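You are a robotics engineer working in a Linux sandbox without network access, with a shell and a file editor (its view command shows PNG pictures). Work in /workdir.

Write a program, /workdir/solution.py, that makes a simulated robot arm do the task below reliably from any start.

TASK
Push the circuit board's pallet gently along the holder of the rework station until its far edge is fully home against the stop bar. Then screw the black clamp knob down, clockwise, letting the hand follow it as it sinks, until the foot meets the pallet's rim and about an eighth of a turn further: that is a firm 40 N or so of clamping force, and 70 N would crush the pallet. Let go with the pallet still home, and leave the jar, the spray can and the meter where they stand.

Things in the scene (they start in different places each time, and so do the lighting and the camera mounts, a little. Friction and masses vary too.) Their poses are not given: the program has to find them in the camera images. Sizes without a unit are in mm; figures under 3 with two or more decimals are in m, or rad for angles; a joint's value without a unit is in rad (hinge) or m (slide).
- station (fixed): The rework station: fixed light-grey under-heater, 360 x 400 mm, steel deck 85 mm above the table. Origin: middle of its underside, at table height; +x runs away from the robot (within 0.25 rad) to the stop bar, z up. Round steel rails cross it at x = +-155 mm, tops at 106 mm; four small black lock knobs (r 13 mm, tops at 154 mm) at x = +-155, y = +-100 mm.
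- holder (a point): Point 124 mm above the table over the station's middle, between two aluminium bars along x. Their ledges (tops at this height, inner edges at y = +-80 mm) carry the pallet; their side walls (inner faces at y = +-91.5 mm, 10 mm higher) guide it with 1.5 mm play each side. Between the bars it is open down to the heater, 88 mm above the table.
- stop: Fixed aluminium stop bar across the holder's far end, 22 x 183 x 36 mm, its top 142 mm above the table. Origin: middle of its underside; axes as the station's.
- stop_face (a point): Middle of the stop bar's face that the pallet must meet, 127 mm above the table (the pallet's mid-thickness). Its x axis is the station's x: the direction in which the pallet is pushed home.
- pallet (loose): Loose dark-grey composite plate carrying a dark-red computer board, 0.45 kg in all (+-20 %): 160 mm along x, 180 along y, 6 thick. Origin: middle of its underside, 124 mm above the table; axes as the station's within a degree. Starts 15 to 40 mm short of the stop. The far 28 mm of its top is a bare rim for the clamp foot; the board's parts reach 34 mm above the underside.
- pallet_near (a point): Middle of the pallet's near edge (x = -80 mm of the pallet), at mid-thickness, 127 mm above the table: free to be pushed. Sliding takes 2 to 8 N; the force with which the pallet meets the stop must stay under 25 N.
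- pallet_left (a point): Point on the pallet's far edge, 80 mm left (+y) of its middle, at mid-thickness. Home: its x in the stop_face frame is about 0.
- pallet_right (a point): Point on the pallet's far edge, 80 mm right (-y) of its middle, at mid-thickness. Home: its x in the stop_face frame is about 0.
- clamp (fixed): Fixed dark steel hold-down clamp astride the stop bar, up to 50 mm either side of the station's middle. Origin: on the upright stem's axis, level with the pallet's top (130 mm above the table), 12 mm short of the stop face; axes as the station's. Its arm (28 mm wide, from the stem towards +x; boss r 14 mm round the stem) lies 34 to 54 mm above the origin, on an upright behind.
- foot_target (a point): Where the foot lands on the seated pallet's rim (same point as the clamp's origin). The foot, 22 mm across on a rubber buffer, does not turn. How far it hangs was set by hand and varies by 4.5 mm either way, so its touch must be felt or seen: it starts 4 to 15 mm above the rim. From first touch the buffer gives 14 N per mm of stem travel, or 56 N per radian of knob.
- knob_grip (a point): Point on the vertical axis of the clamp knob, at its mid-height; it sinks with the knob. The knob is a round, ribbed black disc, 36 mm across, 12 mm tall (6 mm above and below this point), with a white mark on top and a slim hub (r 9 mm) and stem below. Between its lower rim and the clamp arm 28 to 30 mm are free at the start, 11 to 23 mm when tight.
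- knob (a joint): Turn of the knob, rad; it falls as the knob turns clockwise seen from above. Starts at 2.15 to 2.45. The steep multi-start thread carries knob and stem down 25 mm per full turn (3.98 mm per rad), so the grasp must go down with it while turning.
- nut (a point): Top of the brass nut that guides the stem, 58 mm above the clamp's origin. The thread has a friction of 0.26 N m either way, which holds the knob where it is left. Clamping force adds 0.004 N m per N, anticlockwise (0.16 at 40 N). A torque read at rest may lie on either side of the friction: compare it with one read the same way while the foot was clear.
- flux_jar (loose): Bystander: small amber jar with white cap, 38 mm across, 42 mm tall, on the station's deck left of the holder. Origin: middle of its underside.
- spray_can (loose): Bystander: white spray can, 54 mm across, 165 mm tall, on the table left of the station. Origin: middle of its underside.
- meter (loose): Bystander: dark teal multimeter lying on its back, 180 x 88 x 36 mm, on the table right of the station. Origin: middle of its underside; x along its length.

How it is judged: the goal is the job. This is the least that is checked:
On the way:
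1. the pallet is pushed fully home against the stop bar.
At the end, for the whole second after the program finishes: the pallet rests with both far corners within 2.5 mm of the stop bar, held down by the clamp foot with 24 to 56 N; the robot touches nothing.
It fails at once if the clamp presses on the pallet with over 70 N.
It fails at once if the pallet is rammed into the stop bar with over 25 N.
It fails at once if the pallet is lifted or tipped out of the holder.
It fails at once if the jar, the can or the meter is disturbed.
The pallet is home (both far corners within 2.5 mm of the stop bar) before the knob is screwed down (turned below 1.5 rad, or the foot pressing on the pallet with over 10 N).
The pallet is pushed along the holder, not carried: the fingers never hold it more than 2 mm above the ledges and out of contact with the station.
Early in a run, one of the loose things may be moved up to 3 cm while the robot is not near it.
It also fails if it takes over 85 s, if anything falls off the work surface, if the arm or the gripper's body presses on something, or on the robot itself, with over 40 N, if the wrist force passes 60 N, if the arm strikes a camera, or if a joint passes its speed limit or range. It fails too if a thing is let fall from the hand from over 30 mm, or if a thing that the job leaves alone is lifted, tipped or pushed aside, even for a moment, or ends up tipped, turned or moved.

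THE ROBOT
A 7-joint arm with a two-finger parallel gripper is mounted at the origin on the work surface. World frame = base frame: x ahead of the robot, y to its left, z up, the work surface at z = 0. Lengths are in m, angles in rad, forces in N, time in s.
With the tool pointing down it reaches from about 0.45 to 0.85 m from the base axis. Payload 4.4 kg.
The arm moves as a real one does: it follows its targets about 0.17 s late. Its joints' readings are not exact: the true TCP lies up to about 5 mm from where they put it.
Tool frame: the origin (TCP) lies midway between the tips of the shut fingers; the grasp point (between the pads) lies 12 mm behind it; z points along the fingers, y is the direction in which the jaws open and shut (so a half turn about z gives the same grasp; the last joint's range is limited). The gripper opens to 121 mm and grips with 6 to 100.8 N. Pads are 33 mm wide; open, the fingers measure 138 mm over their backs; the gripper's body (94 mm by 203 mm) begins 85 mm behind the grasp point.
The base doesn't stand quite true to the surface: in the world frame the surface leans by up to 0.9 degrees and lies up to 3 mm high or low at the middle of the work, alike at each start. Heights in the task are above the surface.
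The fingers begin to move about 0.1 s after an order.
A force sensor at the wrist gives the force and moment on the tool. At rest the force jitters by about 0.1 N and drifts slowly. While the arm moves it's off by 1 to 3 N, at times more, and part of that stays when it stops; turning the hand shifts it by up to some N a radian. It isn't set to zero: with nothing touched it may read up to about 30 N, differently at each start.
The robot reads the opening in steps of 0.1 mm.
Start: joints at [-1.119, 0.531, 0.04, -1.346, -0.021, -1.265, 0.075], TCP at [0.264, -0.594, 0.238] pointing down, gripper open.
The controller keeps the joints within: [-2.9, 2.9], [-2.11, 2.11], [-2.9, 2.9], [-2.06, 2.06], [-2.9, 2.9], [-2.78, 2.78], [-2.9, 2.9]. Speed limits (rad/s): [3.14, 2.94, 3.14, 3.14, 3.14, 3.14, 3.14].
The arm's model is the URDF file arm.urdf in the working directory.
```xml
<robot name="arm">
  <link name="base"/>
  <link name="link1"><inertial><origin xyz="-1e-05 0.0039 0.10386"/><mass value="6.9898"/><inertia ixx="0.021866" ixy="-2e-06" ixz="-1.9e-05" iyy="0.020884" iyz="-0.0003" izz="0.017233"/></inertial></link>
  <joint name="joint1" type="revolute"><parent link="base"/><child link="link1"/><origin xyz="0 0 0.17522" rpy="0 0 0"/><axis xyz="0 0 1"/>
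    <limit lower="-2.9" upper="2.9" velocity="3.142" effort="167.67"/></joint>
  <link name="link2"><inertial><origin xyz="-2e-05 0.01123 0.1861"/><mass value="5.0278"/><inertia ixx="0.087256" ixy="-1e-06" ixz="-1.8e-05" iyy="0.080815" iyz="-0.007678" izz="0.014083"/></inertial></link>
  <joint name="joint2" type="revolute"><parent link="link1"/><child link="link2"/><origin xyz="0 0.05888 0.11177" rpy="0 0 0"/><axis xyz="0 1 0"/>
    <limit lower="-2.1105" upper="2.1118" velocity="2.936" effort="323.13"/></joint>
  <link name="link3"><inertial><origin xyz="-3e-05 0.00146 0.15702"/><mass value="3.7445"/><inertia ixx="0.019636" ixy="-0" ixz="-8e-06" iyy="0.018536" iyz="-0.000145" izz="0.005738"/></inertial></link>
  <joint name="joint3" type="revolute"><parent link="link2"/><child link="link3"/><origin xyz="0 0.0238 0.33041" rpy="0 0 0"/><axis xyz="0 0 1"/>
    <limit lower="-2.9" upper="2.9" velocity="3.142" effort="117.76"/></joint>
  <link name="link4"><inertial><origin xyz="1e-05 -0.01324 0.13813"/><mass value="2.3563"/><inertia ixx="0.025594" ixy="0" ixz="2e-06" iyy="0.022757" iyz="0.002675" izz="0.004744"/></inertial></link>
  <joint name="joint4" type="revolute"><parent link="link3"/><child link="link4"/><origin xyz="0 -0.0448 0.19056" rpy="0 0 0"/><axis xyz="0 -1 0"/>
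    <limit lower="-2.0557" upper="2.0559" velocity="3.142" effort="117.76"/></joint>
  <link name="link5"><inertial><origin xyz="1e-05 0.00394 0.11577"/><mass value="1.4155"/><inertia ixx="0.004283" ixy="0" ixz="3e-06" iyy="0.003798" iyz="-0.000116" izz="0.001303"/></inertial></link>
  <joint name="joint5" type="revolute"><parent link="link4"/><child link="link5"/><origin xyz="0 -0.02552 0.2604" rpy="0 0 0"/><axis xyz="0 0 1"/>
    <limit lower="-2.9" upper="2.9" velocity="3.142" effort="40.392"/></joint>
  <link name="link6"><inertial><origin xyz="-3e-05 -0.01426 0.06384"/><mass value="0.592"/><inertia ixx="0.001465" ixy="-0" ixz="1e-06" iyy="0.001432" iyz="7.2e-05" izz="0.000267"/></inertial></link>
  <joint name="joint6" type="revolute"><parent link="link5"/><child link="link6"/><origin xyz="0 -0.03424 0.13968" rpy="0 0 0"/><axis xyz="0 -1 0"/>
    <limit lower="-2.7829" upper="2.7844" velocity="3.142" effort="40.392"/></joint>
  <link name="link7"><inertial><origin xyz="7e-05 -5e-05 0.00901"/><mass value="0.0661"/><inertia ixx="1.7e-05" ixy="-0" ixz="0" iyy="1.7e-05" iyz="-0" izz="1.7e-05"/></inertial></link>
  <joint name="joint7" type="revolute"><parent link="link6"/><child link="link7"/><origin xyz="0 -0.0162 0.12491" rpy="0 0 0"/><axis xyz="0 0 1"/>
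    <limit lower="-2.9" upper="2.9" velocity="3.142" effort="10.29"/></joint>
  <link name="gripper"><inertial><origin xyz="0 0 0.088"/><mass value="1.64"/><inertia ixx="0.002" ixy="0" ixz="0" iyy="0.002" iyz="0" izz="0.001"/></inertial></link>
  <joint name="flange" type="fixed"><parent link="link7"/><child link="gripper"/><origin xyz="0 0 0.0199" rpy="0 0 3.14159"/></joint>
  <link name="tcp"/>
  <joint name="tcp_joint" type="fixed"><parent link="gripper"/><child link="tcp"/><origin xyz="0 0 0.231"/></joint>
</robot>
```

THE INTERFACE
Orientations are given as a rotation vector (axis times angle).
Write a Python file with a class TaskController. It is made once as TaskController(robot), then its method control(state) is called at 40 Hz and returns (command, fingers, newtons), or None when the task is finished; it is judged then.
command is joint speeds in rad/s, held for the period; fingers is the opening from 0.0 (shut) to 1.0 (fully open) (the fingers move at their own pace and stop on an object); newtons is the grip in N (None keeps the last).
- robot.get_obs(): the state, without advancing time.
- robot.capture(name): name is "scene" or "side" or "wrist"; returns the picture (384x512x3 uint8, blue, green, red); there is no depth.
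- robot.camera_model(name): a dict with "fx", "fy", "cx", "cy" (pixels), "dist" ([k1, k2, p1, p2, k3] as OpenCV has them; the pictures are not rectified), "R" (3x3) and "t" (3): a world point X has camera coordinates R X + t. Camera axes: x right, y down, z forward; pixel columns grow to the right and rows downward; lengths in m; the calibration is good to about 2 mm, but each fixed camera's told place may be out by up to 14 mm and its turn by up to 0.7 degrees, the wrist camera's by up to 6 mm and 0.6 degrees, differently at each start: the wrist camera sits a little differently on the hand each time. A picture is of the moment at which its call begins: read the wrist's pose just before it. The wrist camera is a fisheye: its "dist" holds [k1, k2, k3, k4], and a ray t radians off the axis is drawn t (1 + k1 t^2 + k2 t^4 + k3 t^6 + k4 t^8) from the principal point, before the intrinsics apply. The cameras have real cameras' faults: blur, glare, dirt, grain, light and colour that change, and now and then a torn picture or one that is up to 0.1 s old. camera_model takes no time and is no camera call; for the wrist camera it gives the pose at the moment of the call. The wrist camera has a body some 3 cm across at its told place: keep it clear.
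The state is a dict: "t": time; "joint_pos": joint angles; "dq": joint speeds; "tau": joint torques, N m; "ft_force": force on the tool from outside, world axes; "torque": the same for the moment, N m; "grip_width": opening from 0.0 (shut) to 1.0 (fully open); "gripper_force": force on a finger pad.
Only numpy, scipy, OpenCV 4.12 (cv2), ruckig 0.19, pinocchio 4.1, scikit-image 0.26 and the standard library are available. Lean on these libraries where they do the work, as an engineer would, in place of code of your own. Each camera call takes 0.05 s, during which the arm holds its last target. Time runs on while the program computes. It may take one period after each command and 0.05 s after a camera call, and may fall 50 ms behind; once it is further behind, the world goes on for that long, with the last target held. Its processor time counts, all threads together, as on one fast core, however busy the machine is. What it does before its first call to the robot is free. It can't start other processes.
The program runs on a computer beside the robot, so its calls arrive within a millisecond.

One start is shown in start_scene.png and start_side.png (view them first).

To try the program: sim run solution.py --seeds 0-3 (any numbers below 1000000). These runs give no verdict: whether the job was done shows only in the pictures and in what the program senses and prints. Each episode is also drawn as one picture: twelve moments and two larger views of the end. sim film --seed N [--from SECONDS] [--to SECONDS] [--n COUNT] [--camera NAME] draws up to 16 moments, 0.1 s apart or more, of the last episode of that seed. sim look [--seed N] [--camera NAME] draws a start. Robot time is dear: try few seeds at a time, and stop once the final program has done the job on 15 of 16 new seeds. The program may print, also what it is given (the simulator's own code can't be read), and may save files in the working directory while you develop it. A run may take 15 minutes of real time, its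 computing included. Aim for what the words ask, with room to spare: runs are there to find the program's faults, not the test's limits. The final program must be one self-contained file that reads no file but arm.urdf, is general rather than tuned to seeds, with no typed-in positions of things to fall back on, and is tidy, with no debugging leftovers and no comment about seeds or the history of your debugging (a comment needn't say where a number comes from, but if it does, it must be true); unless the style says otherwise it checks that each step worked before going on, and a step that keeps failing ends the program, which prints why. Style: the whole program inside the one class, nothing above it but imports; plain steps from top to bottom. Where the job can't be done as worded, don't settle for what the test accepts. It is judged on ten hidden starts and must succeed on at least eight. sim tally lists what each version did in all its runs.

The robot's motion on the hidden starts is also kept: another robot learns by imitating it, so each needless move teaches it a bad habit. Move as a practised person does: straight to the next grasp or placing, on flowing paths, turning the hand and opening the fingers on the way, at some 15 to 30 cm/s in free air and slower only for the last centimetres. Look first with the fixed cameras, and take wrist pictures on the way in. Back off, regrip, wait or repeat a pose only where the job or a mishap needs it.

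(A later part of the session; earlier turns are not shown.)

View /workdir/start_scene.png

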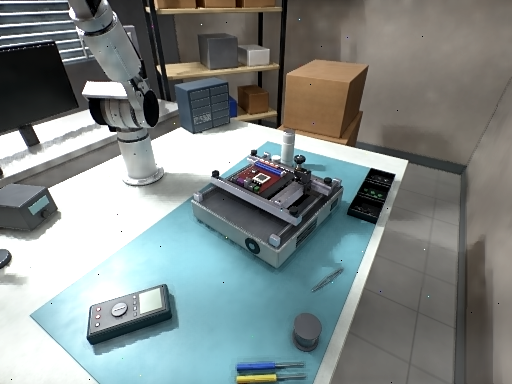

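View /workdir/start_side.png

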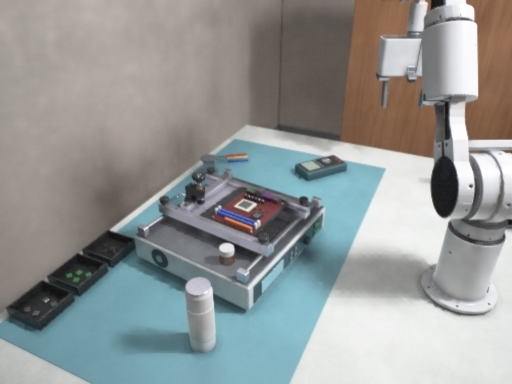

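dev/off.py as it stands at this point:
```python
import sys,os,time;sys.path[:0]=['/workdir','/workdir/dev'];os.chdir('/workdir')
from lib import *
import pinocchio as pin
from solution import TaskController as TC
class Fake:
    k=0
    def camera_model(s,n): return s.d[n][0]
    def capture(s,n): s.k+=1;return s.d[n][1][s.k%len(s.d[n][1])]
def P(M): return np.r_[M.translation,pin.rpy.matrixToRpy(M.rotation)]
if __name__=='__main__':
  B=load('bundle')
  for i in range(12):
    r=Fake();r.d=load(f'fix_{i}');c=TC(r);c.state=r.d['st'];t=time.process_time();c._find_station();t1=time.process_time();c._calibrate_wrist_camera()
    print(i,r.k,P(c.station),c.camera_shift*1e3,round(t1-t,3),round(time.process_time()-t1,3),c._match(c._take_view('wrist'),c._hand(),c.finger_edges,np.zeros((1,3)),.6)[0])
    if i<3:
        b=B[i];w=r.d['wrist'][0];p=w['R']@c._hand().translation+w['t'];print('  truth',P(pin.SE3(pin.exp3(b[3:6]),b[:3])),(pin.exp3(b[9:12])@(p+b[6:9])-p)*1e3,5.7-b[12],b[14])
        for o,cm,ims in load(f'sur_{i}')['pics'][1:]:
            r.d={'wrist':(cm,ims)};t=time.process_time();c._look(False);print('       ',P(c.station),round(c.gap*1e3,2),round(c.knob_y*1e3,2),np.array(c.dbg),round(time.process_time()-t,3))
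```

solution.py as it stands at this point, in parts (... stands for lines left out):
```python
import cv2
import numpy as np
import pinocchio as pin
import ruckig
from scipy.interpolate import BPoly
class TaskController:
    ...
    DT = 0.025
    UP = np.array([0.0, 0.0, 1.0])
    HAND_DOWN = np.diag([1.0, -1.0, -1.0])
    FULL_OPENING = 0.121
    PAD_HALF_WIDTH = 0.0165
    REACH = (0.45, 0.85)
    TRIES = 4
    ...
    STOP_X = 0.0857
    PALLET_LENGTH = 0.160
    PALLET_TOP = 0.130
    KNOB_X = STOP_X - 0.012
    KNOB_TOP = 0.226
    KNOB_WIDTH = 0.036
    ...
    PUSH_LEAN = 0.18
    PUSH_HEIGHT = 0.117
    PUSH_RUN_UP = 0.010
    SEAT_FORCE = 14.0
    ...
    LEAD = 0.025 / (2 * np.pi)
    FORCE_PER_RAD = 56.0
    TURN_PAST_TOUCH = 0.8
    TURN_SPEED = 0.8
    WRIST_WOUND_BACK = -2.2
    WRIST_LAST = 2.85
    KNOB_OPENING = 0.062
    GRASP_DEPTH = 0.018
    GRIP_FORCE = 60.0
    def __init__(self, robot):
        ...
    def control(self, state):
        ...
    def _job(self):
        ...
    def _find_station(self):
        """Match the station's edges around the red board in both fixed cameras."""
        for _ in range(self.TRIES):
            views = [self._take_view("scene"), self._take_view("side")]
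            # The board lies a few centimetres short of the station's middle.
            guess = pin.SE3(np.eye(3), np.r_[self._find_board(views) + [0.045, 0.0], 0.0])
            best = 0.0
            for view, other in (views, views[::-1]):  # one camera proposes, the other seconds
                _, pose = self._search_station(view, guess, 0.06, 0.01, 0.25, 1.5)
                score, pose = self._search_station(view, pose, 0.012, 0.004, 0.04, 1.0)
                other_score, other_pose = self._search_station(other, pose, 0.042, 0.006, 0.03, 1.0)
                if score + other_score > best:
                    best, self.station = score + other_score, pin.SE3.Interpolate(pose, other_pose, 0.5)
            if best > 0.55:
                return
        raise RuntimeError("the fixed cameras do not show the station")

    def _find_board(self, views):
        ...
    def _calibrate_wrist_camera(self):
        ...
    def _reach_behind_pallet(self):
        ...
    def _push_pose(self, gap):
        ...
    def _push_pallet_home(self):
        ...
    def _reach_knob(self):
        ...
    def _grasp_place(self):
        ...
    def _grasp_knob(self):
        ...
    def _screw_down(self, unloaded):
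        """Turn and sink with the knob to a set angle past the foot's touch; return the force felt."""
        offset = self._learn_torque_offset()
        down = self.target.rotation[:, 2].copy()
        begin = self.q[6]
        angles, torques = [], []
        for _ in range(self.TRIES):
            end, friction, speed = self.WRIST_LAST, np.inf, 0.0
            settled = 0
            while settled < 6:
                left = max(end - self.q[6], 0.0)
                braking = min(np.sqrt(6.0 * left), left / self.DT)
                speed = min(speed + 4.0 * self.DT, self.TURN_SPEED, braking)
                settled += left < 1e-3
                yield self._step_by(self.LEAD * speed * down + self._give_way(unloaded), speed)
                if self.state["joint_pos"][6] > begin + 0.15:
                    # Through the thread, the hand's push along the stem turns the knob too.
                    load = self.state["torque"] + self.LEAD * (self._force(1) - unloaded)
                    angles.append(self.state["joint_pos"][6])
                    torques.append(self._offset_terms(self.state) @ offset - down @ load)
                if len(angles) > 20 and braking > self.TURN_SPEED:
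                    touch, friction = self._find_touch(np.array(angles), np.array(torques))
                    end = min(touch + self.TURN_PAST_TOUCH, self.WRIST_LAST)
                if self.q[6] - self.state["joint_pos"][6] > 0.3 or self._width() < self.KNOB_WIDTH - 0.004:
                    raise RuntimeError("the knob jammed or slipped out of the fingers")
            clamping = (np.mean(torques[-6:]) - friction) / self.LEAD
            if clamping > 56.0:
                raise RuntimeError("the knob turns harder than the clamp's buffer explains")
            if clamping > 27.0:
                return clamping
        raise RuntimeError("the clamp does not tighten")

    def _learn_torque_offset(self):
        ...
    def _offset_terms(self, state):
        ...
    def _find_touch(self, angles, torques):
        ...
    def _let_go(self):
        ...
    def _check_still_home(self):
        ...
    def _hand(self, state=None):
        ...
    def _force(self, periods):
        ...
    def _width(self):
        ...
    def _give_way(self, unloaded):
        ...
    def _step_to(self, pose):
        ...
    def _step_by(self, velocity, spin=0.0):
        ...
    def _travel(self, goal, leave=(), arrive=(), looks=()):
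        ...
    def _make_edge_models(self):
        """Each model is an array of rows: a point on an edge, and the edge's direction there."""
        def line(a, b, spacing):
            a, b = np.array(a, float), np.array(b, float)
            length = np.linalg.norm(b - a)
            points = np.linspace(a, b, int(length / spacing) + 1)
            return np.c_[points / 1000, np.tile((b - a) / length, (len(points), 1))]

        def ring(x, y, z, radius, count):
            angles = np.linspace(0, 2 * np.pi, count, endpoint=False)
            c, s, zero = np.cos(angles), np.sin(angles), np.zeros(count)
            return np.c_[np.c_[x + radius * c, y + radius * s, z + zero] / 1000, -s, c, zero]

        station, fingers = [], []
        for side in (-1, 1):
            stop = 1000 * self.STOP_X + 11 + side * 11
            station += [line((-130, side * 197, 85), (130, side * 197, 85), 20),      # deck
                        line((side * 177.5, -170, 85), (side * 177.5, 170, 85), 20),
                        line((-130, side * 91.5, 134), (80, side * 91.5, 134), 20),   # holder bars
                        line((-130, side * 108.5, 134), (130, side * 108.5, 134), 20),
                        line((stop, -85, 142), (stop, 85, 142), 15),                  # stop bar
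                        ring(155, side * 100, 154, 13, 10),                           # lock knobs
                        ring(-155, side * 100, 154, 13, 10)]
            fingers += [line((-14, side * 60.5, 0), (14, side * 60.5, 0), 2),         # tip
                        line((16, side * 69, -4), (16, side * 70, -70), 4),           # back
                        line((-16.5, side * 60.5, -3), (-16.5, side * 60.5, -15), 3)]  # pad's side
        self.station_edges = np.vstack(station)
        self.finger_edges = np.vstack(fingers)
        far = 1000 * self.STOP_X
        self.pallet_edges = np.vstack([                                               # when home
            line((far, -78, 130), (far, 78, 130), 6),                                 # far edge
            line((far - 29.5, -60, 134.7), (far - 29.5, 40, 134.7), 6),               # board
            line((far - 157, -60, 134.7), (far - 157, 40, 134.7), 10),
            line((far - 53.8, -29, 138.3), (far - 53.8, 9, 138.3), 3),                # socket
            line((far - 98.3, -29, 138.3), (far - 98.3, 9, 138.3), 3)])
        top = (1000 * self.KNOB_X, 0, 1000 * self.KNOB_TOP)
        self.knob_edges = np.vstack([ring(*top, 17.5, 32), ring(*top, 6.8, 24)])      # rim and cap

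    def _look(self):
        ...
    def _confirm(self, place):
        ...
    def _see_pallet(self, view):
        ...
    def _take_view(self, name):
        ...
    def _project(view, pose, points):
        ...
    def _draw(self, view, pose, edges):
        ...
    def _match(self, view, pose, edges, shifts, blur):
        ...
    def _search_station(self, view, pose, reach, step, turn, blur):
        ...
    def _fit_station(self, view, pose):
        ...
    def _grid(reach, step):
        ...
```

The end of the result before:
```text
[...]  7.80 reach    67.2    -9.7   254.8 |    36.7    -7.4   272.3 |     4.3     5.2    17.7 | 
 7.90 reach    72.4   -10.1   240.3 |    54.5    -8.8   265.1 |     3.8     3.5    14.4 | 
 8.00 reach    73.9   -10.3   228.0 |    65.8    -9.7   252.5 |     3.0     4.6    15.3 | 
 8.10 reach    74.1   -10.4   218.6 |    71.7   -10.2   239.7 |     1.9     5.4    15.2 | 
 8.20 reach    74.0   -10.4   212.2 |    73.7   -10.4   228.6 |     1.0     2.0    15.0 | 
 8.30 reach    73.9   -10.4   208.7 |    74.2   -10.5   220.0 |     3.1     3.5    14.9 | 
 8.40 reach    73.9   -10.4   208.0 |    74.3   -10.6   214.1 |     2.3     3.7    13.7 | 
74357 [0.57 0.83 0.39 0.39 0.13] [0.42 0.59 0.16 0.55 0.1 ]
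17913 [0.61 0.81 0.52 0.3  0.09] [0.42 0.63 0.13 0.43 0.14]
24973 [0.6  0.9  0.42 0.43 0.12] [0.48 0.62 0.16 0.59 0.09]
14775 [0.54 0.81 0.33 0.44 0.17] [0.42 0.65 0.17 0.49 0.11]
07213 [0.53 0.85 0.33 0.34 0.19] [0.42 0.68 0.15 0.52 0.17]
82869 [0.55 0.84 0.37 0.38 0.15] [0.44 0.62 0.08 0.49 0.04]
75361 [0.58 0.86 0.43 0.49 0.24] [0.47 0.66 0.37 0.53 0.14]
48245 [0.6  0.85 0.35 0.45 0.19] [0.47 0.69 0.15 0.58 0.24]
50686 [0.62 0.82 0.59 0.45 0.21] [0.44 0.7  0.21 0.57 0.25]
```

```bash
cd /workdir; python - <<'E'
s=open('solution.py').read()
def R(a,b):
    global s
    assert a in s,a; s=s.replace(a,b)
R('''        for _ in range(self.TRIES):
            if self._see_pallet(self._take_view("wrist")) and self.gap < 0.0025:
                return
''','''        """The hand now hides much of the station, so measure the pallet against the stop bar itself."""
        along_holder = np.outer(np.arange(-0.008, 0.008, 0.00025), [1, 0, 0])
        for _ in range(self.TRIES):
            view = self._take_view("wrist")
            _, stop = self._match(view, self.station, self.stop_edges, along_holder, 0.6)
            score, pallet = self._match(view, self.station, self.pallet_edges, along_holder, 0.6)
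            self.gap = stop[0] - pallet[0]
            if score > 0.3 and self.gap < 0.0025:
                return
''')
R('''        station, fingers = [], []
''','''        far = 1000 * self.STOP_X
        self.stop_edges = np.vstack([line((x, -85, 142), (x, 85, 142), 15) for x in (far, far + 22)])
        station, fingers = [self.stop_edges], []
''')
R('''            stop = 1000 * self.STOP_X + 11 + side * 11
''','')
R('''                        line((stop, -85, 142), (stop, 85, 142), 15),                  # stop bar
''','')
R('''np.vstack(fingers)
        far = 1000 * self.STOP_X
''','''np.vstack(fingers)
''')
open('solution.py','w').write(s)
E
cat > dev/end.py <<'E'
from off import *
for k in sys.argv[1:]:
    d=load('run_'+k);r=Fake();c=TC(r);c.camera_shift=d['shift'];c.station=pin.SE3(d['looks'][-1 if k!='04843' else -2][1]);n,_,cm,im=d['pics'][-1];r.d={n:(cm,[im])};c._check_still_home();print(k,round(c.gap*1e3,2),c._match(c._take_view(n),c.station,c.pallet_edges,np.outer(np.arange(-.008,.008,.00025),[1,0,0]),.6))
E
python dev/end.py 74357 17913 24973 14775 04843; cat solution.py
```

```text
74357 -0.5 (np.float64(0.5946876356503581), array([-0.001, -0.   , -0.   ]))
17913 -1.25 (np.float64(0.7134909619912371), array([0., 0., 0.]))
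24973 1.0 (np.float64(0.3420107868288949), array([-0.0002, -0.    , -0.    ]))
14775 -0.25 (np.float64(0.5623227799446252), array([-0.0007, -0.    , -0.    ]))
04843 1.0 (np.float64(0.306633523121163), array([-0.0025, -0.    , -0.    ]))
import cv2
import numpy as np
import pinocchio as pin
import ruckig
from scipy.interpolate import BPoly


class TaskController:
    """Pushes the pallet home with shut fingers, then screws the clamp down by feel.

    The job is a generator that yields one joint-speed command per period. Things are found
    by matching models of their edges to the pictures. Units are m, rad, N and s, except in
    the edge models, which are written in mm.
    """

    DT = 0.025
    UP = np.array([0.0, 0.0, 1.0])
    HAND_DOWN = np.diag([1.0, -1.0, -1.0])
    FULL_OPENING = 0.121
    PAD_HALF_WIDTH = 0.0165
    REACH = (0.45, 0.85)
    TRIES = 4

    # Dimensions, in the station's frame.
    STOP_X = 0.0857
    PALLET_LENGTH = 0.160
    PALLET_TOP = 0.130
    KNOB_X = STOP_X - 0.012
    KNOB_TOP = 0.226
    KNOB_WIDTH = 0.036

    # Pushing. The hand leans so that the elbow stays within its range this near the base.
    PUSH_LEAN = 0.18
    PUSH_HEIGHT = 0.117
    PUSH_RUN_UP = 0.010
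    SEAT_FORCE = 14.0

    # Screwing. The last joint's angle rises as the knob turns clockwise.
    LEAD = 0.025 / (2 * np.pi)
    FORCE_PER_RAD = 56.0
    TURN_PAST_TOUCH = 0.8
    TURN_SPEED = 0.8
    WRIST_WOUND_BACK = -2.2
    WRIST_LAST = 2.85
    KNOB_OPENING = 0.062
    GRASP_DEPTH = 0.018
    GRIP_FORCE = 60.0

    def __init__(self, robot):
        cv2.setNumThreads(1)
        self.robot = robot
        self.model = pin.buildModelFromUrdf("arm.urdf")
        self.data = self.model.createData()
        self.tcp = self.model.getFrameId("tcp")
        self._make_edge_models()
        self.state = None
        self.history = []                # every state so far
        self.free_states = []            # the states in which the hand touched nothing
        self.q = None                    # joint target
        self.target = None               # pose of the TCP at the joint target
        self.opening = self.FULL_OPENING
        self.camera_shift = np.zeros(3)  # correction to the wrist camera's told place
        self.station = None              # pose of the station
        self.gap = 0.0                   # from the pallet's far edge to the stop
        self.knob_y = 0.0                # place of the clamp along the stop bar
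        self.job = self._job()

    def control(self, state):
        self.state = state
        self.history.append(state)
        try:
            speeds = next(self.job)
        except StopIteration:
            return None
        except RuntimeError as reason:
            print(f"Stopped: {reason}.")
            return None
        return speeds, self.opening / self.FULL_OPENING, self.GRIP_FORCE

    # ---------------------------------------------------------------- the job

    def _job(self):
        self.q = np.array(self.state["joint_pos"])
        self.target = self._hand()
        self._find_station()
        self._calibrate_wrist_camera()
        yield from self._reach_behind_pallet()
        yield from self._push_pallet_home()
        yield from self._reach_knob()
        try:
            unloaded = yield from self._grasp_knob()
            clamping = yield from self._screw_down(unloaded)
        except RuntimeError:
            yield from self._let_go()
            raise
        yield from self._let_go()
        self._check_still_home()
        print(f"Done: the pallet is home and clamped, with {clamping:.0f} N by the knob's torque.")

    def _find_station(self):
        """Match the station's edges around the red board in both fixed cameras."""
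        for _ in range(self.TRIES):
            views = [self._take_view("scene"), self._take_view("side")]
            # The board lies a few centimetres short of the station's middle.
            guess = pin.SE3(np.eye(3), np.r_[self._find_board(views) + [0.045, 0.0], 0.0])
            best = 0.0
            for view, other in (views, views[::-1]):  # one camera proposes, the other seconds
                _, pose = self._search_station(view, guess, 0.06, 0.01, 0.25, 1.5)
                score, pose = self._search_station(view, pose, 0.012, 0.004, 0.04, 1.0)
                other_score, other_pose = self._search_station(other, pose, 0.042, 0.006, 0.03, 1.0)
                if score + other_score > best:
                    best, self.station = score + other_score, pin.SE3.Interpolate(pose, other_pose, 0.5)
            if best > 0.55:
                return
        raise RuntimeError("the fixed cameras do not show the station")

    def _find_board(self, views):
        """Middle (x, y) of the reddest board-sized patch at the pallet's height within reach."""
        places = self._grid(np.ptp(self.REACH) / 2 + 0.05, 0.005) + [np.mean(self.REACH), 0, self.PALLET_TOP]
        square = places.reshape(round(len(places) ** 0.5), -1, 3)
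        redness = 0.0
        for view in views:
            pixels = self._project(view, pin.SE3.Identity(), square).astype(np.float32)
            blue, green, red = cv2.split(cv2.remap(view["picture"], pixels, None, cv2.INTER_LINEAR))
            redness = redness + np.clip(red - green - np.abs(green - blue) - 0.05, 0.0, 0.25)
        redness = cv2.GaussianBlur(redness, (0, 0), 9, borderType=cv2.BORDER_CONSTANT)
        return places[redness.argmax(), :2]

    def _calibrate_wrist_camera(self):
        """Shift the wrist camera's model so that it draws the open fingers where they are seen."""
        hand = self._hand()
        shifts = self._grid(0.009, 0.0005)
        last = None
        for _ in range(2 * self.TRIES):
            view = self._take_view("wrist")
            score, shift = self._match(view, hand, self.finger_edges, shifts, 0.6)
            if score > 0.2 and last is not None and np.linalg.norm(shift - last) < 0.0012:
                self.camera_shift = view["R"] @ hand.rotation @ (shift + last) / 2
                return
            last = shift
        raise RuntimeError("the wrist camera does not show the fingers")

    def _reach_behind_pallet(self):
        """Sweep over to the pallet's near edge, shutting the fingers and looking on the way."""
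        self.opening = 0.0
        yield from self._travel(lambda: self._push_pose(self.gap + self.PUSH_RUN_UP),
                                arrive=[0.16 * self.UP], looks=[0.16, 0.07])

    def _push_pose(self, gap):
        """Hand pose at which the fingers touch a pallet that is `gap` short of the stop."""
        ahead = (self.PAD_HALF_WIDTH / np.cos(self.PUSH_LEAN)
                 + (self.PALLET_TOP - self.PUSH_HEIGHT) * np.tan(self.PUSH_LEAN))
        place = np.array([self.STOP_X - gap - self.PALLET_LENGTH - ahead, 0.0, self.PUSH_HEIGHT])
        return self.station * pin.SE3(pin.utils.rotate("y", self.PUSH_LEAN) @ self.HAND_DOWN, place)

    def _push_pallet_home(self):
        """Push until the stop is felt, and see that the gap has closed."""
        forward = self.station.rotation[:, 0]
        for _ in range(10):
            yield self._step_by(0.025 * forward)
        unloaded = self._force(6)
        for attempt in range(self.TRIES):
            seat_force = self.SEAT_FORCE + 2 * attempt
            home = self._push_pose(0.0).translation
            deadline = self.state["t"] + 10.0
            firm = 0
            while firm < 3:
                left = forward @ (home - self.target.translation)
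                if left < -0.015 or self.state["t"] > deadline:
                    raise RuntimeError("the push did not meet the stop bar")
                push = forward @ (unloaded - self._force(2))
                firm = firm + 1 if push > seat_force - 2.0 else 0
                pace = np.interp(left, [0.001, 0.010], [0.01, 0.04])
                yield self._step_by(pace * np.clip((seat_force - push) / 7.0, -1, 1) * forward)
            self._confirm(self._grasp_place)
            if self.gap < 0.002:
                break
        else:
            raise RuntimeError(f"the pallet sticks {1000 * self.gap:.0f} mm short of the stop bar")
        # Rising while still pressing would drag the pallet's edge up, so ease off first.
        touching = self._hand().translation
        while forward @ (touching - self.target.translation) < 0.006:
            yield self._step_by(-0.04 * forward)

    def _reach_knob(self):
        """Arc over the board onto the knob, winding the wrist back for one unbroken turn."""
        wind = self.q[6] - self.WRIST_WOUND_BACK
        rotation = self.station.rotation @ pin.utils.rotate("z", wind) @ self.HAND_DOWN
        leave = [0.06 * self.UP - 0.008 * self.station.rotation[:, 0], 0.15 * self.UP]
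        for speeds in self._travel(lambda: pin.SE3(rotation, self._grasp_place()),
                                   leave, arrive=[0.11 * self.UP, 0.06 * self.UP]):
            if self.station.actInv(self.target.translation)[2] > self.PALLET_TOP + 0.04:
                self.opening = self.KNOB_OPENING
            yield speeds

    def _grasp_place(self):
        return self.station.act(np.array([self.KNOB_X, self.knob_y, self.KNOB_TOP - self.GRASP_DEPTH]))

    def _grasp_knob(self):
        """Shut the fingers on the knob, giving way to it; return the unloaded force reading."""
        for attempt in range(self.TRIES):
            if attempt:
                yield from self._let_go()
                self._confirm(self._grasp_place)
                grasp = pin.SE3(self.target.rotation, self._grasp_place())
                yield from self._travel(lambda: grasp)
            self.opening = 0.0
            for _ in range(7):
                yield self._step_to(self.target)
            unloaded = self._force(5)  # the fingers have not reached the knob yet
            for _ in range(40):
                yield self._step_by(self._give_way(unloaded))
                if (self.state["gripper_force"] > 0.8 * self.GRIP_FORCE
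                        and abs(self._width() - self.KNOB_WIDTH) < 0.003):
                    return unloaded
        raise RuntimeError("the fingers do not close on the knob")

    def _screw_down(self, unloaded):
        """Turn and sink with the knob to a set angle past the foot's touch; return the force felt."""
        offset = self._learn_torque_offset()
        down = self.target.rotation[:, 2].copy()
        begin = self.q[6]
        angles, torques = [], []
        for _ in range(self.TRIES):
            end, friction, speed = self.WRIST_LAST, np.inf, 0.0
            settled = 0
            while settled < 6:
                left = max(end - self.q[6], 0.0)
                braking = min(np.sqrt(6.0 * left), left / self.DT)
                speed = min(speed + 4.0 * self.DT, self.TURN_SPEED, braking)
                settled += left < 1e-3
                yield self._step_by(self.LEAD * speed * down + self._give_way(unloaded), speed)
                if self.state["joint_pos"][6] > begin + 0.15:
                    # Through the thread, the hand's push along the stem turns the knob too.
                    load = self.state["torque"] + self.LEAD * (self._force(1) - unloaded)
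                    angles.append(self.state["joint_pos"][6])
                    torques.append(self._offset_terms(self.state) @ offset - down @ load)
                if len(angles) > 20 and braking > self.TURN_SPEED:
                    touch, friction = self._find_touch(np.array(angles), np.array(torques))
                    end = min(touch + self.TURN_PAST_TOUCH, self.WRIST_LAST)
                if self.q[6] - self.state["joint_pos"][6] > 0.3 or self._width() < self.KNOB_WIDTH - 0.004:
                    raise RuntimeError("the knob jammed or slipped out of the fingers")
            clamping = (np.mean(torques[-6:]) - friction) / self.LEAD
            if clamping > 56.0:
                raise RuntimeError("the knob turns harder than the clamp's buffer explains")
            if clamping > 27.0:
                return clamping
        raise RuntimeError("the clamp does not tighten")

    def _learn_torque_offset(self):
        """The wrist's torque about the fingers' axis shifts with the hand's attitude: fit how."""
        terms = np.array([self._offset_terms(state) for state in self.free_states])
        torques = [self._hand(state).rotation[:, 2] @ state["torque"] for state in self.free_states]
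        ridge = 0.02 * np.eye(7)[3:]
        return np.linalg.lstsq(np.r_[terms, ridge], np.r_[torques, np.zeros(4)], rcond=None)[0]

    def _offset_terms(self, state):
        """A constant, two terms for the hand's heading and four for its lean."""
        rotation = self._hand(state).rotation
        return np.r_[1.0, rotation[:2, 0], rotation[2, :2], rotation[:2, 2]]

    def _find_touch(self, angles, torques):
        """Fit level friction, then the buffer's ramp; return where the ramp starts, and the level."""
        recent = angles > angles[-1] - 1.3
        angles, torques = angles[recent], torques[recent]
        touches = np.arange(angles[10], angles[-1] + 0.01, 0.005)
        level = torques - self.LEAD * self.FORCE_PER_RAD * np.maximum(angles - touches[:, None], 0)
        best = level.var(axis=1).argmin()
        return touches[best], level[best].mean()

    def _let_go(self):
        """Open the fingers and rise clear of the knob."""
        self.opening = self.KNOB_OPENING
        deadline = self.state["t"] + 2.0
        while self._width() < self.KNOB_WIDTH + 0.005:
            if self.state["t"] > deadline:
                raise RuntimeError("the fingers do not open")
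            yield self._step_to(self.target)
        above = pin.SE3(self.target.rotation, self.target.translation + 0.06 * self.UP)
        yield from self._travel(lambda: above)

    def _check_still_home(self):
        """The hand now hides much of the station, so measure the pallet against the stop bar itself."""
        along_holder = np.outer(np.arange(-0.008, 0.008, 0.00025), [1, 0, 0])
        for _ in range(self.TRIES):
            view = self._take_view("wrist")
            _, stop = self._match(view, self.station, self.stop_edges, along_holder, 0.6)
            score, pallet = self._match(view, self.station, self.pallet_edges, along_holder, 0.6)
            self.gap = stop[0] - pallet[0]
            if score > 0.3 and self.gap < 0.0025:
                return
        raise RuntimeError("the pallet is not seen home after clamping")

    # ---------------------------------------------------------------- moving and feeling

    def _hand(self, state=None):
        """Pose of the TCP by the joints' readings."""
        pin.framesForwardKinematics(self.model, self.data, np.array((state or self.state)["joint_pos"]))
        return self.data.oMf[self.tcp].copy()

    def _force(self, periods):
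        return np.mean([state["ft_force"] for state in self.history[-periods:]], axis=0)

    def _width(self):
        return self.state["grip_width"] * self.FULL_OPENING

    def _give_way(self, unloaded):
        """Hand velocity that relieves the force between the hand and what it holds."""
        return np.clip(0.0003 * (self._force(2) - unloaded), -0.006, 0.006)

    def _step_to(self, pose):
        """Joint speeds that take the target to a nearby pose. The third joint is left still."""
        used = [0, 1, 3, 4, 5, 6]
        q = self.q.copy()
        for _ in range(3):
            jacobian = pin.computeFrameJacobian(self.model, self.data, q, self.tcp, pin.LOCAL)
            pin.framesForwardKinematics(self.model, self.data, q)
            error = pin.log6(self.data.oMf[self.tcp].actInv(pose)).vector
            q[used] += np.linalg.solve(jacobian[:, used], error)
        speeds = (q - self.q) / self.DT
        if (np.any(np.abs(q) > self.model.upperPositionLimit - 0.01)
                or np.any(np.abs(speeds) > 0.95 * self.model.velocityLimit)):
            raise RuntimeError("the move would take a joint past its limits")
        self.q, self.target = q, pose
        return speeds

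    def _step_by(self, velocity, spin=0.0):
        """Joint speeds for a hand velocity in the world and a spin about the fingers' axis."""
        return self._step_to(pin.SE3(self.target.rotation @ pin.utils.rotate("z", spin * self.DT),
                                     self.target.translation + velocity * self.DT))

    def _travel(self, goal, leave=(), arrive=(), looks=()):
        """Follow one Bezier curve to the pose `goal()`, which may shift as pictures come in.

        `leave` and `arrive` are its inner control points, from the start and from the goal;
        `looks` are the distances before the goal at which wrist pictures are taken.
        """
        start, planned, looks = self.target, goal(), list(looks)
        points = [start.translation, *(start.translation + p for p in leave),
                  *(planned.translation + p for p in arrive), planned.translation]
        curve = BPoly(np.array(points)[:, None], [0, 1])
        knots = np.linspace(0, 1, 400)
        lengths = np.r_[0, np.cumsum(np.linalg.norm(np.diff(curve(knots), axis=0), axis=1))]
        limits, timing = ruckig.InputParameter(1), ruckig.Trajectory(1)
        limits.target_position = [lengths[-1]]
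        turn = np.linalg.norm(pin.log3(start.rotation.T @ planned.rotation))
        limits.max_velocity = [lengths[-1] / max(lengths[-1] / 0.28, turn / 1.9)]
        limits.max_acceleration, limits.min_acceleration, limits.max_jerk = [0.6], [-0.3], [3.0]
        ruckig.Ruckig(1).calculate(limits, timing)

        aim, clock = planned, 0.0
        while clock < timing.duration:
            off = np.linalg.norm(goal().translation - aim.translation)
            aim = pin.SE3.Interpolate(aim, goal(), min(0.2, 0.1 * self.DT / max(off, 1e-6)))
            clock += self.DT * (1.0 if looks else np.interp(off, [0.006, 0.015], [1.0, 0.2]))
            done = timing.at_time(min(clock, timing.duration))[0][0]
            share = done / lengths[-1]
            place = curve(np.interp(done, lengths, knots)) + aim.translation - planned.translation
            yield self._step_to(pin.SE3(pin.SE3.Interpolate(start, aim, share).rotation, place))
            if np.linalg.norm(self._force(2) - self.history[0]["ft_force"]) > 30.0:
                raise RuntimeError("the hand ran into something")
            if done > 0.02:
                self.free_states.append(self.state)
            if looks and lengths[-1] - done < looks[0]:
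                looks.pop(0)
                if looks:
                    self._look()
                else:
                    self._confirm(lambda: goal().translation)

    # ---------------------------------------------------------------- seeing

    def _make_edge_models(self):
        """Each model is an array of rows: a point on an edge, and the edge's direction there."""
        def line(a, b, spacing):
            a, b = np.array(a, float), np.array(b, float)
            length = np.linalg.norm(b - a)
            points = np.linspace(a, b, int(length / spacing) + 1)
            return np.c_[points / 1000, np.tile((b - a) / length, (len(points), 1))]

        def ring(x, y, z, radius, count):
            angles = np.linspace(0, 2 * np.pi, count, endpoint=False)
            c, s, zero = np.cos(angles), np.sin(angles), np.zeros(count)
            return np.c_[np.c_[x + radius * c, y + radius * s, z + zero] / 1000, -s, c, zero]

        far = 1000 * self.STOP_X
        self.stop_edges = np.vstack([line((x, -85, 142), (x, 85, 142), 15) for x in (far, far + 22)])
        station, fingers = [self.stop_edges], []
        for side in (-1, 1):
            station += [line((-130, side * 197, 85), (130, side * 197, 85), 20),      # deck
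                        line((side * 177.5, -170, 85), (side * 177.5, 170, 85), 20),
                        line((-130, side * 91.5, 134), (80, side * 91.5, 134), 20),   # holder bars
                        line((-130, side * 108.5, 134), (130, side * 108.5, 134), 20),
                        ring(155, side * 100, 154, 13, 10),                           # lock knobs
                        ring(-155, side * 100, 154, 13, 10)]
            fingers += [line((-14, side * 60.5, 0), (14, side * 60.5, 0), 2),         # tip
                        line((16, side * 69, -4), (16, side * 70, -70), 4),           # back
                        line((-16.5, side * 60.5, -3), (-16.5, side * 60.5, -15), 3)]  # pad's side
        self.station_edges = np.vstack(station)
        self.finger_edges = np.vstack(fingers)
        self.pallet_edges = np.vstack([                                               # when home
            line((far, -78, 130), (far, 78, 130), 6),                                 # far edge
            line((far - 29.5, -60, 134.7), (far - 29.5, 40, 134.7), 6),               # board
            line((far - 157, -60, 134.7), (far - 157, 40, 134.7), 10),
            line((far - 53.8, -29, 138.3), (far - 53.8, 9, 138.3), 3),                # socket
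            line((far - 98.3, -29, 138.3), (far - 98.3, 9, 138.3), 3)])
        top = (1000 * self.KNOB_X, 0, 1000 * self.KNOB_TOP)
        self.knob_edges = np.vstack([ring(*top, 17.5, 32), ring(*top, 6.8, 24)])      # rim and cap

    def _look(self):
        """Update station, gap and knob from one wrist picture; return whether it was clear."""
        view = self._take_view("wrist")
        if not self._see_pallet(view):
            return False
        along_bar = np.outer(np.arange(-0.056, 0.056, 0.00025), [0, 1, 0])
        _, shift = self._match(view, self.station, self.knob_edges, along_bar, 1.5)
        self.knob_y = shift[1]
        return True

    def _confirm(self, place):
        """Look until a picture leaves `place()` where it was: torn and stale pictures do not."""
        for _ in range(2 * self.TRIES):
            before = place()
            if self._look() and np.linalg.norm(place() - before) < 0.006:
                return
        raise RuntimeError("the wrist camera gives no steady view of station, pallet and knob")

    def _see_pallet(self, view):
        """Update station and gap if the picture shows both clearly; return whether it did."""
        _, station = self._search_station(view, self.station, 0.04, 0.005, 0.05, 1.5)
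        station = self._fit_station(view, station)
        station_score, _ = self._match(view, station, self.station_edges, np.zeros((1, 3)), 0.6)
        along_holder = np.outer(np.arange(-0.075, 0.005, 0.00025), [1, 0, 0])
        pallet_score, slide = self._match(view, station, self.pallet_edges, along_holder, 0.6)
        if station_score < 0.2 or pallet_score < 0.3:
            return False
        self.station, self.gap = station, -slide[0]
        return True

    def _take_view(self, name):
        """A camera's model with its picture and the picture's edge directions."""
        view = dict(self.robot.camera_model(name), fisheye=name == "wrist", blurred={})
        picture = self.robot.capture(name).astype(np.float32)
        if view["fisheye"]:
            view["t"] = view["t"] + self.camera_shift
            picture = picture[:224]  # the gripper's body fills the rows below
        view["picture"] = np.log(cv2.GaussianBlur(picture, (0, 0), 0.7) + 0.3 * picture.mean() + 1)
        gx = cv2.Sobel(view["picture"], -1, 1, 0, scale=1 / 8)
        gy = cv2.Sobel(view["picture"], -1, 0, 1, scale=1 / 8)
        xx, yy, xy = (cv2.transform(product, np.ones((1, 3))) for product in (gx * gx, gy * gy, gx * gy))
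        # Cosine and sine of twice the edge's angle, whatever its contrast; near zero off edges.
        strength = xx + yy + 0.04 ** 2
        view["edges"] = cv2.merge([(yy - xx) / strength, -2 * xy / strength])
        return view

    @staticmethod
    def _project(view, pose, points):
        """Pixels of points given in the frame `pose`."""
        inside = points @ (view["R"] @ pose.rotation).T + view["R"] @ pose.translation + view["t"]
        x, y, z = np.moveaxis(inside.astype(np.float32), -1, 0)
        if view["fisheye"]:
            radius = np.hypot(x, y) + 1e-9
            angle = np.arctan2(radius, z)
            scale = angle * np.polyval([*view["dist"][::-1], 1], angle ** 2) / radius
        else:
            k1, k2, _, _, k3 = view["dist"]
            scale = np.polyval([k3, k2, k1, 1], (x * x + y * y) / (z * z)) / z
        return np.stack([view["fx"] * x * scale + view["cx"], view["fy"] * y * scale + view["cy"]], -1)

    def _draw(self, view, pose, edges):
        """Pixels of an edge model, and its edges' directions in the picture."""
        pixels = self._project(view, pose, edges[:, :3])
        along = self._project(view, pose, edges[:, :3] + 0.001 * edges[:, 3:]) - pixels
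        return pixels, along / np.linalg.norm(along, axis=1, keepdims=True)

    def _match(self, view, pose, edges, shifts, blur):
        """Best score (1 is perfect) of an edge model over shifts in its own frame, and that shift."""
        if blur not in view["blurred"]:
            view["blurred"][blur] = cv2.GaussianBlur(view["edges"], (0, 0), blur)
        u, v = self._draw(view, pose, edges)[1].T
        pixels = self._project(view, pose, edges[:, :3] + shifts[:, None]).astype(np.float32)
        seen = cv2.remap(view["blurred"][blur], pixels, None, cv2.INTER_LINEAR)
        scores = (seen[..., 0] @ (u * u - v * v) + seen[..., 1] @ (2 * u * v)) / len(edges)
        return scores.max(), shifts[scores.argmax()]

    def _search_station(self, view, pose, reach, step, turn, blur):
        """Best score and station pose on a grid within `reach` and `turn` of `pose`."""
        shifts, found = self._grid(reach, step), []
        for yaw in np.linspace(-turn, turn, 2 * round(turn / (4.5 * step)) + 1):
            turned = pose * pin.SE3(pin.utils.rotate("z", yaw), np.zeros(3))
            score, shift = self._match(view, turned, self.station_edges, shifts, blur)
            found.append((score, turned * pin.SE3(np.eye(3), shift)))
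        return max(found, key=lambda candidate: candidate[0])

    def _fit_station(self, view, pose):
        """Refine all six freedoms by drawing the model's edges onto the nearest ones seen."""
        points = self.station_edges[:, :3]
        for reach in (4.0, 3.0, 2.5, 2.0, 1.5, 1.5):
            pixels, along = self._draw(view, pose, self.station_edges)
            across = along[:, ::-1] * [1, -1]
            steps = np.arange(-reach - 0.5, reach + 0.6, 0.25)
            samples = (pixels[:, None] + steps[:, None] * across[:, None]).astype(np.float32)
            strips = cv2.remap(view["picture"], samples, None, cv2.INTER_CUBIC,
                               borderMode=cv2.BORDER_REPLICATE)
            contrast, steps = np.linalg.norm(strips[:, 4:] - strips[:, :-4], axis=2), steps[2:-2]
            miss = steps[np.argmax(contrast * np.exp(-0.5 * (steps / reach) ** 2), axis=1)]
            seen = (contrast.max(axis=1) > 0.03) & (pixels[:, 1] < len(view["picture"]) - 5)
            weight = seen / np.sqrt(1 + (3 * miss / reach) ** 2)
            nudged = [self._project(view, pose * pin.exp6(nudge), points) for nudge in 0.001 * np.eye(6)]
            jacobian = ((np.array(nudged) - pixels) * across).sum(axis=2).T / 0.001
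            level = 20 * np.eye(6)[3:5]  # a weak pull towards standing level
            pull = level[:, 3:] @ np.cross(self.UP, pose.rotation[2])
            move = np.linalg.lstsq(np.r_[weight[:, None] * jacobian, level], np.r_[weight * miss, pull],
                                   rcond=None)[0]
            pose = pose * pin.exp6(move)
        return pose

    @staticmethod
    def _grid(reach, step):
        line = np.arange(-reach, reach + step / 2, step)
        return np.stack(np.meshgrid(line, line, [0.0]), -1).reshape(-1, 3)
```

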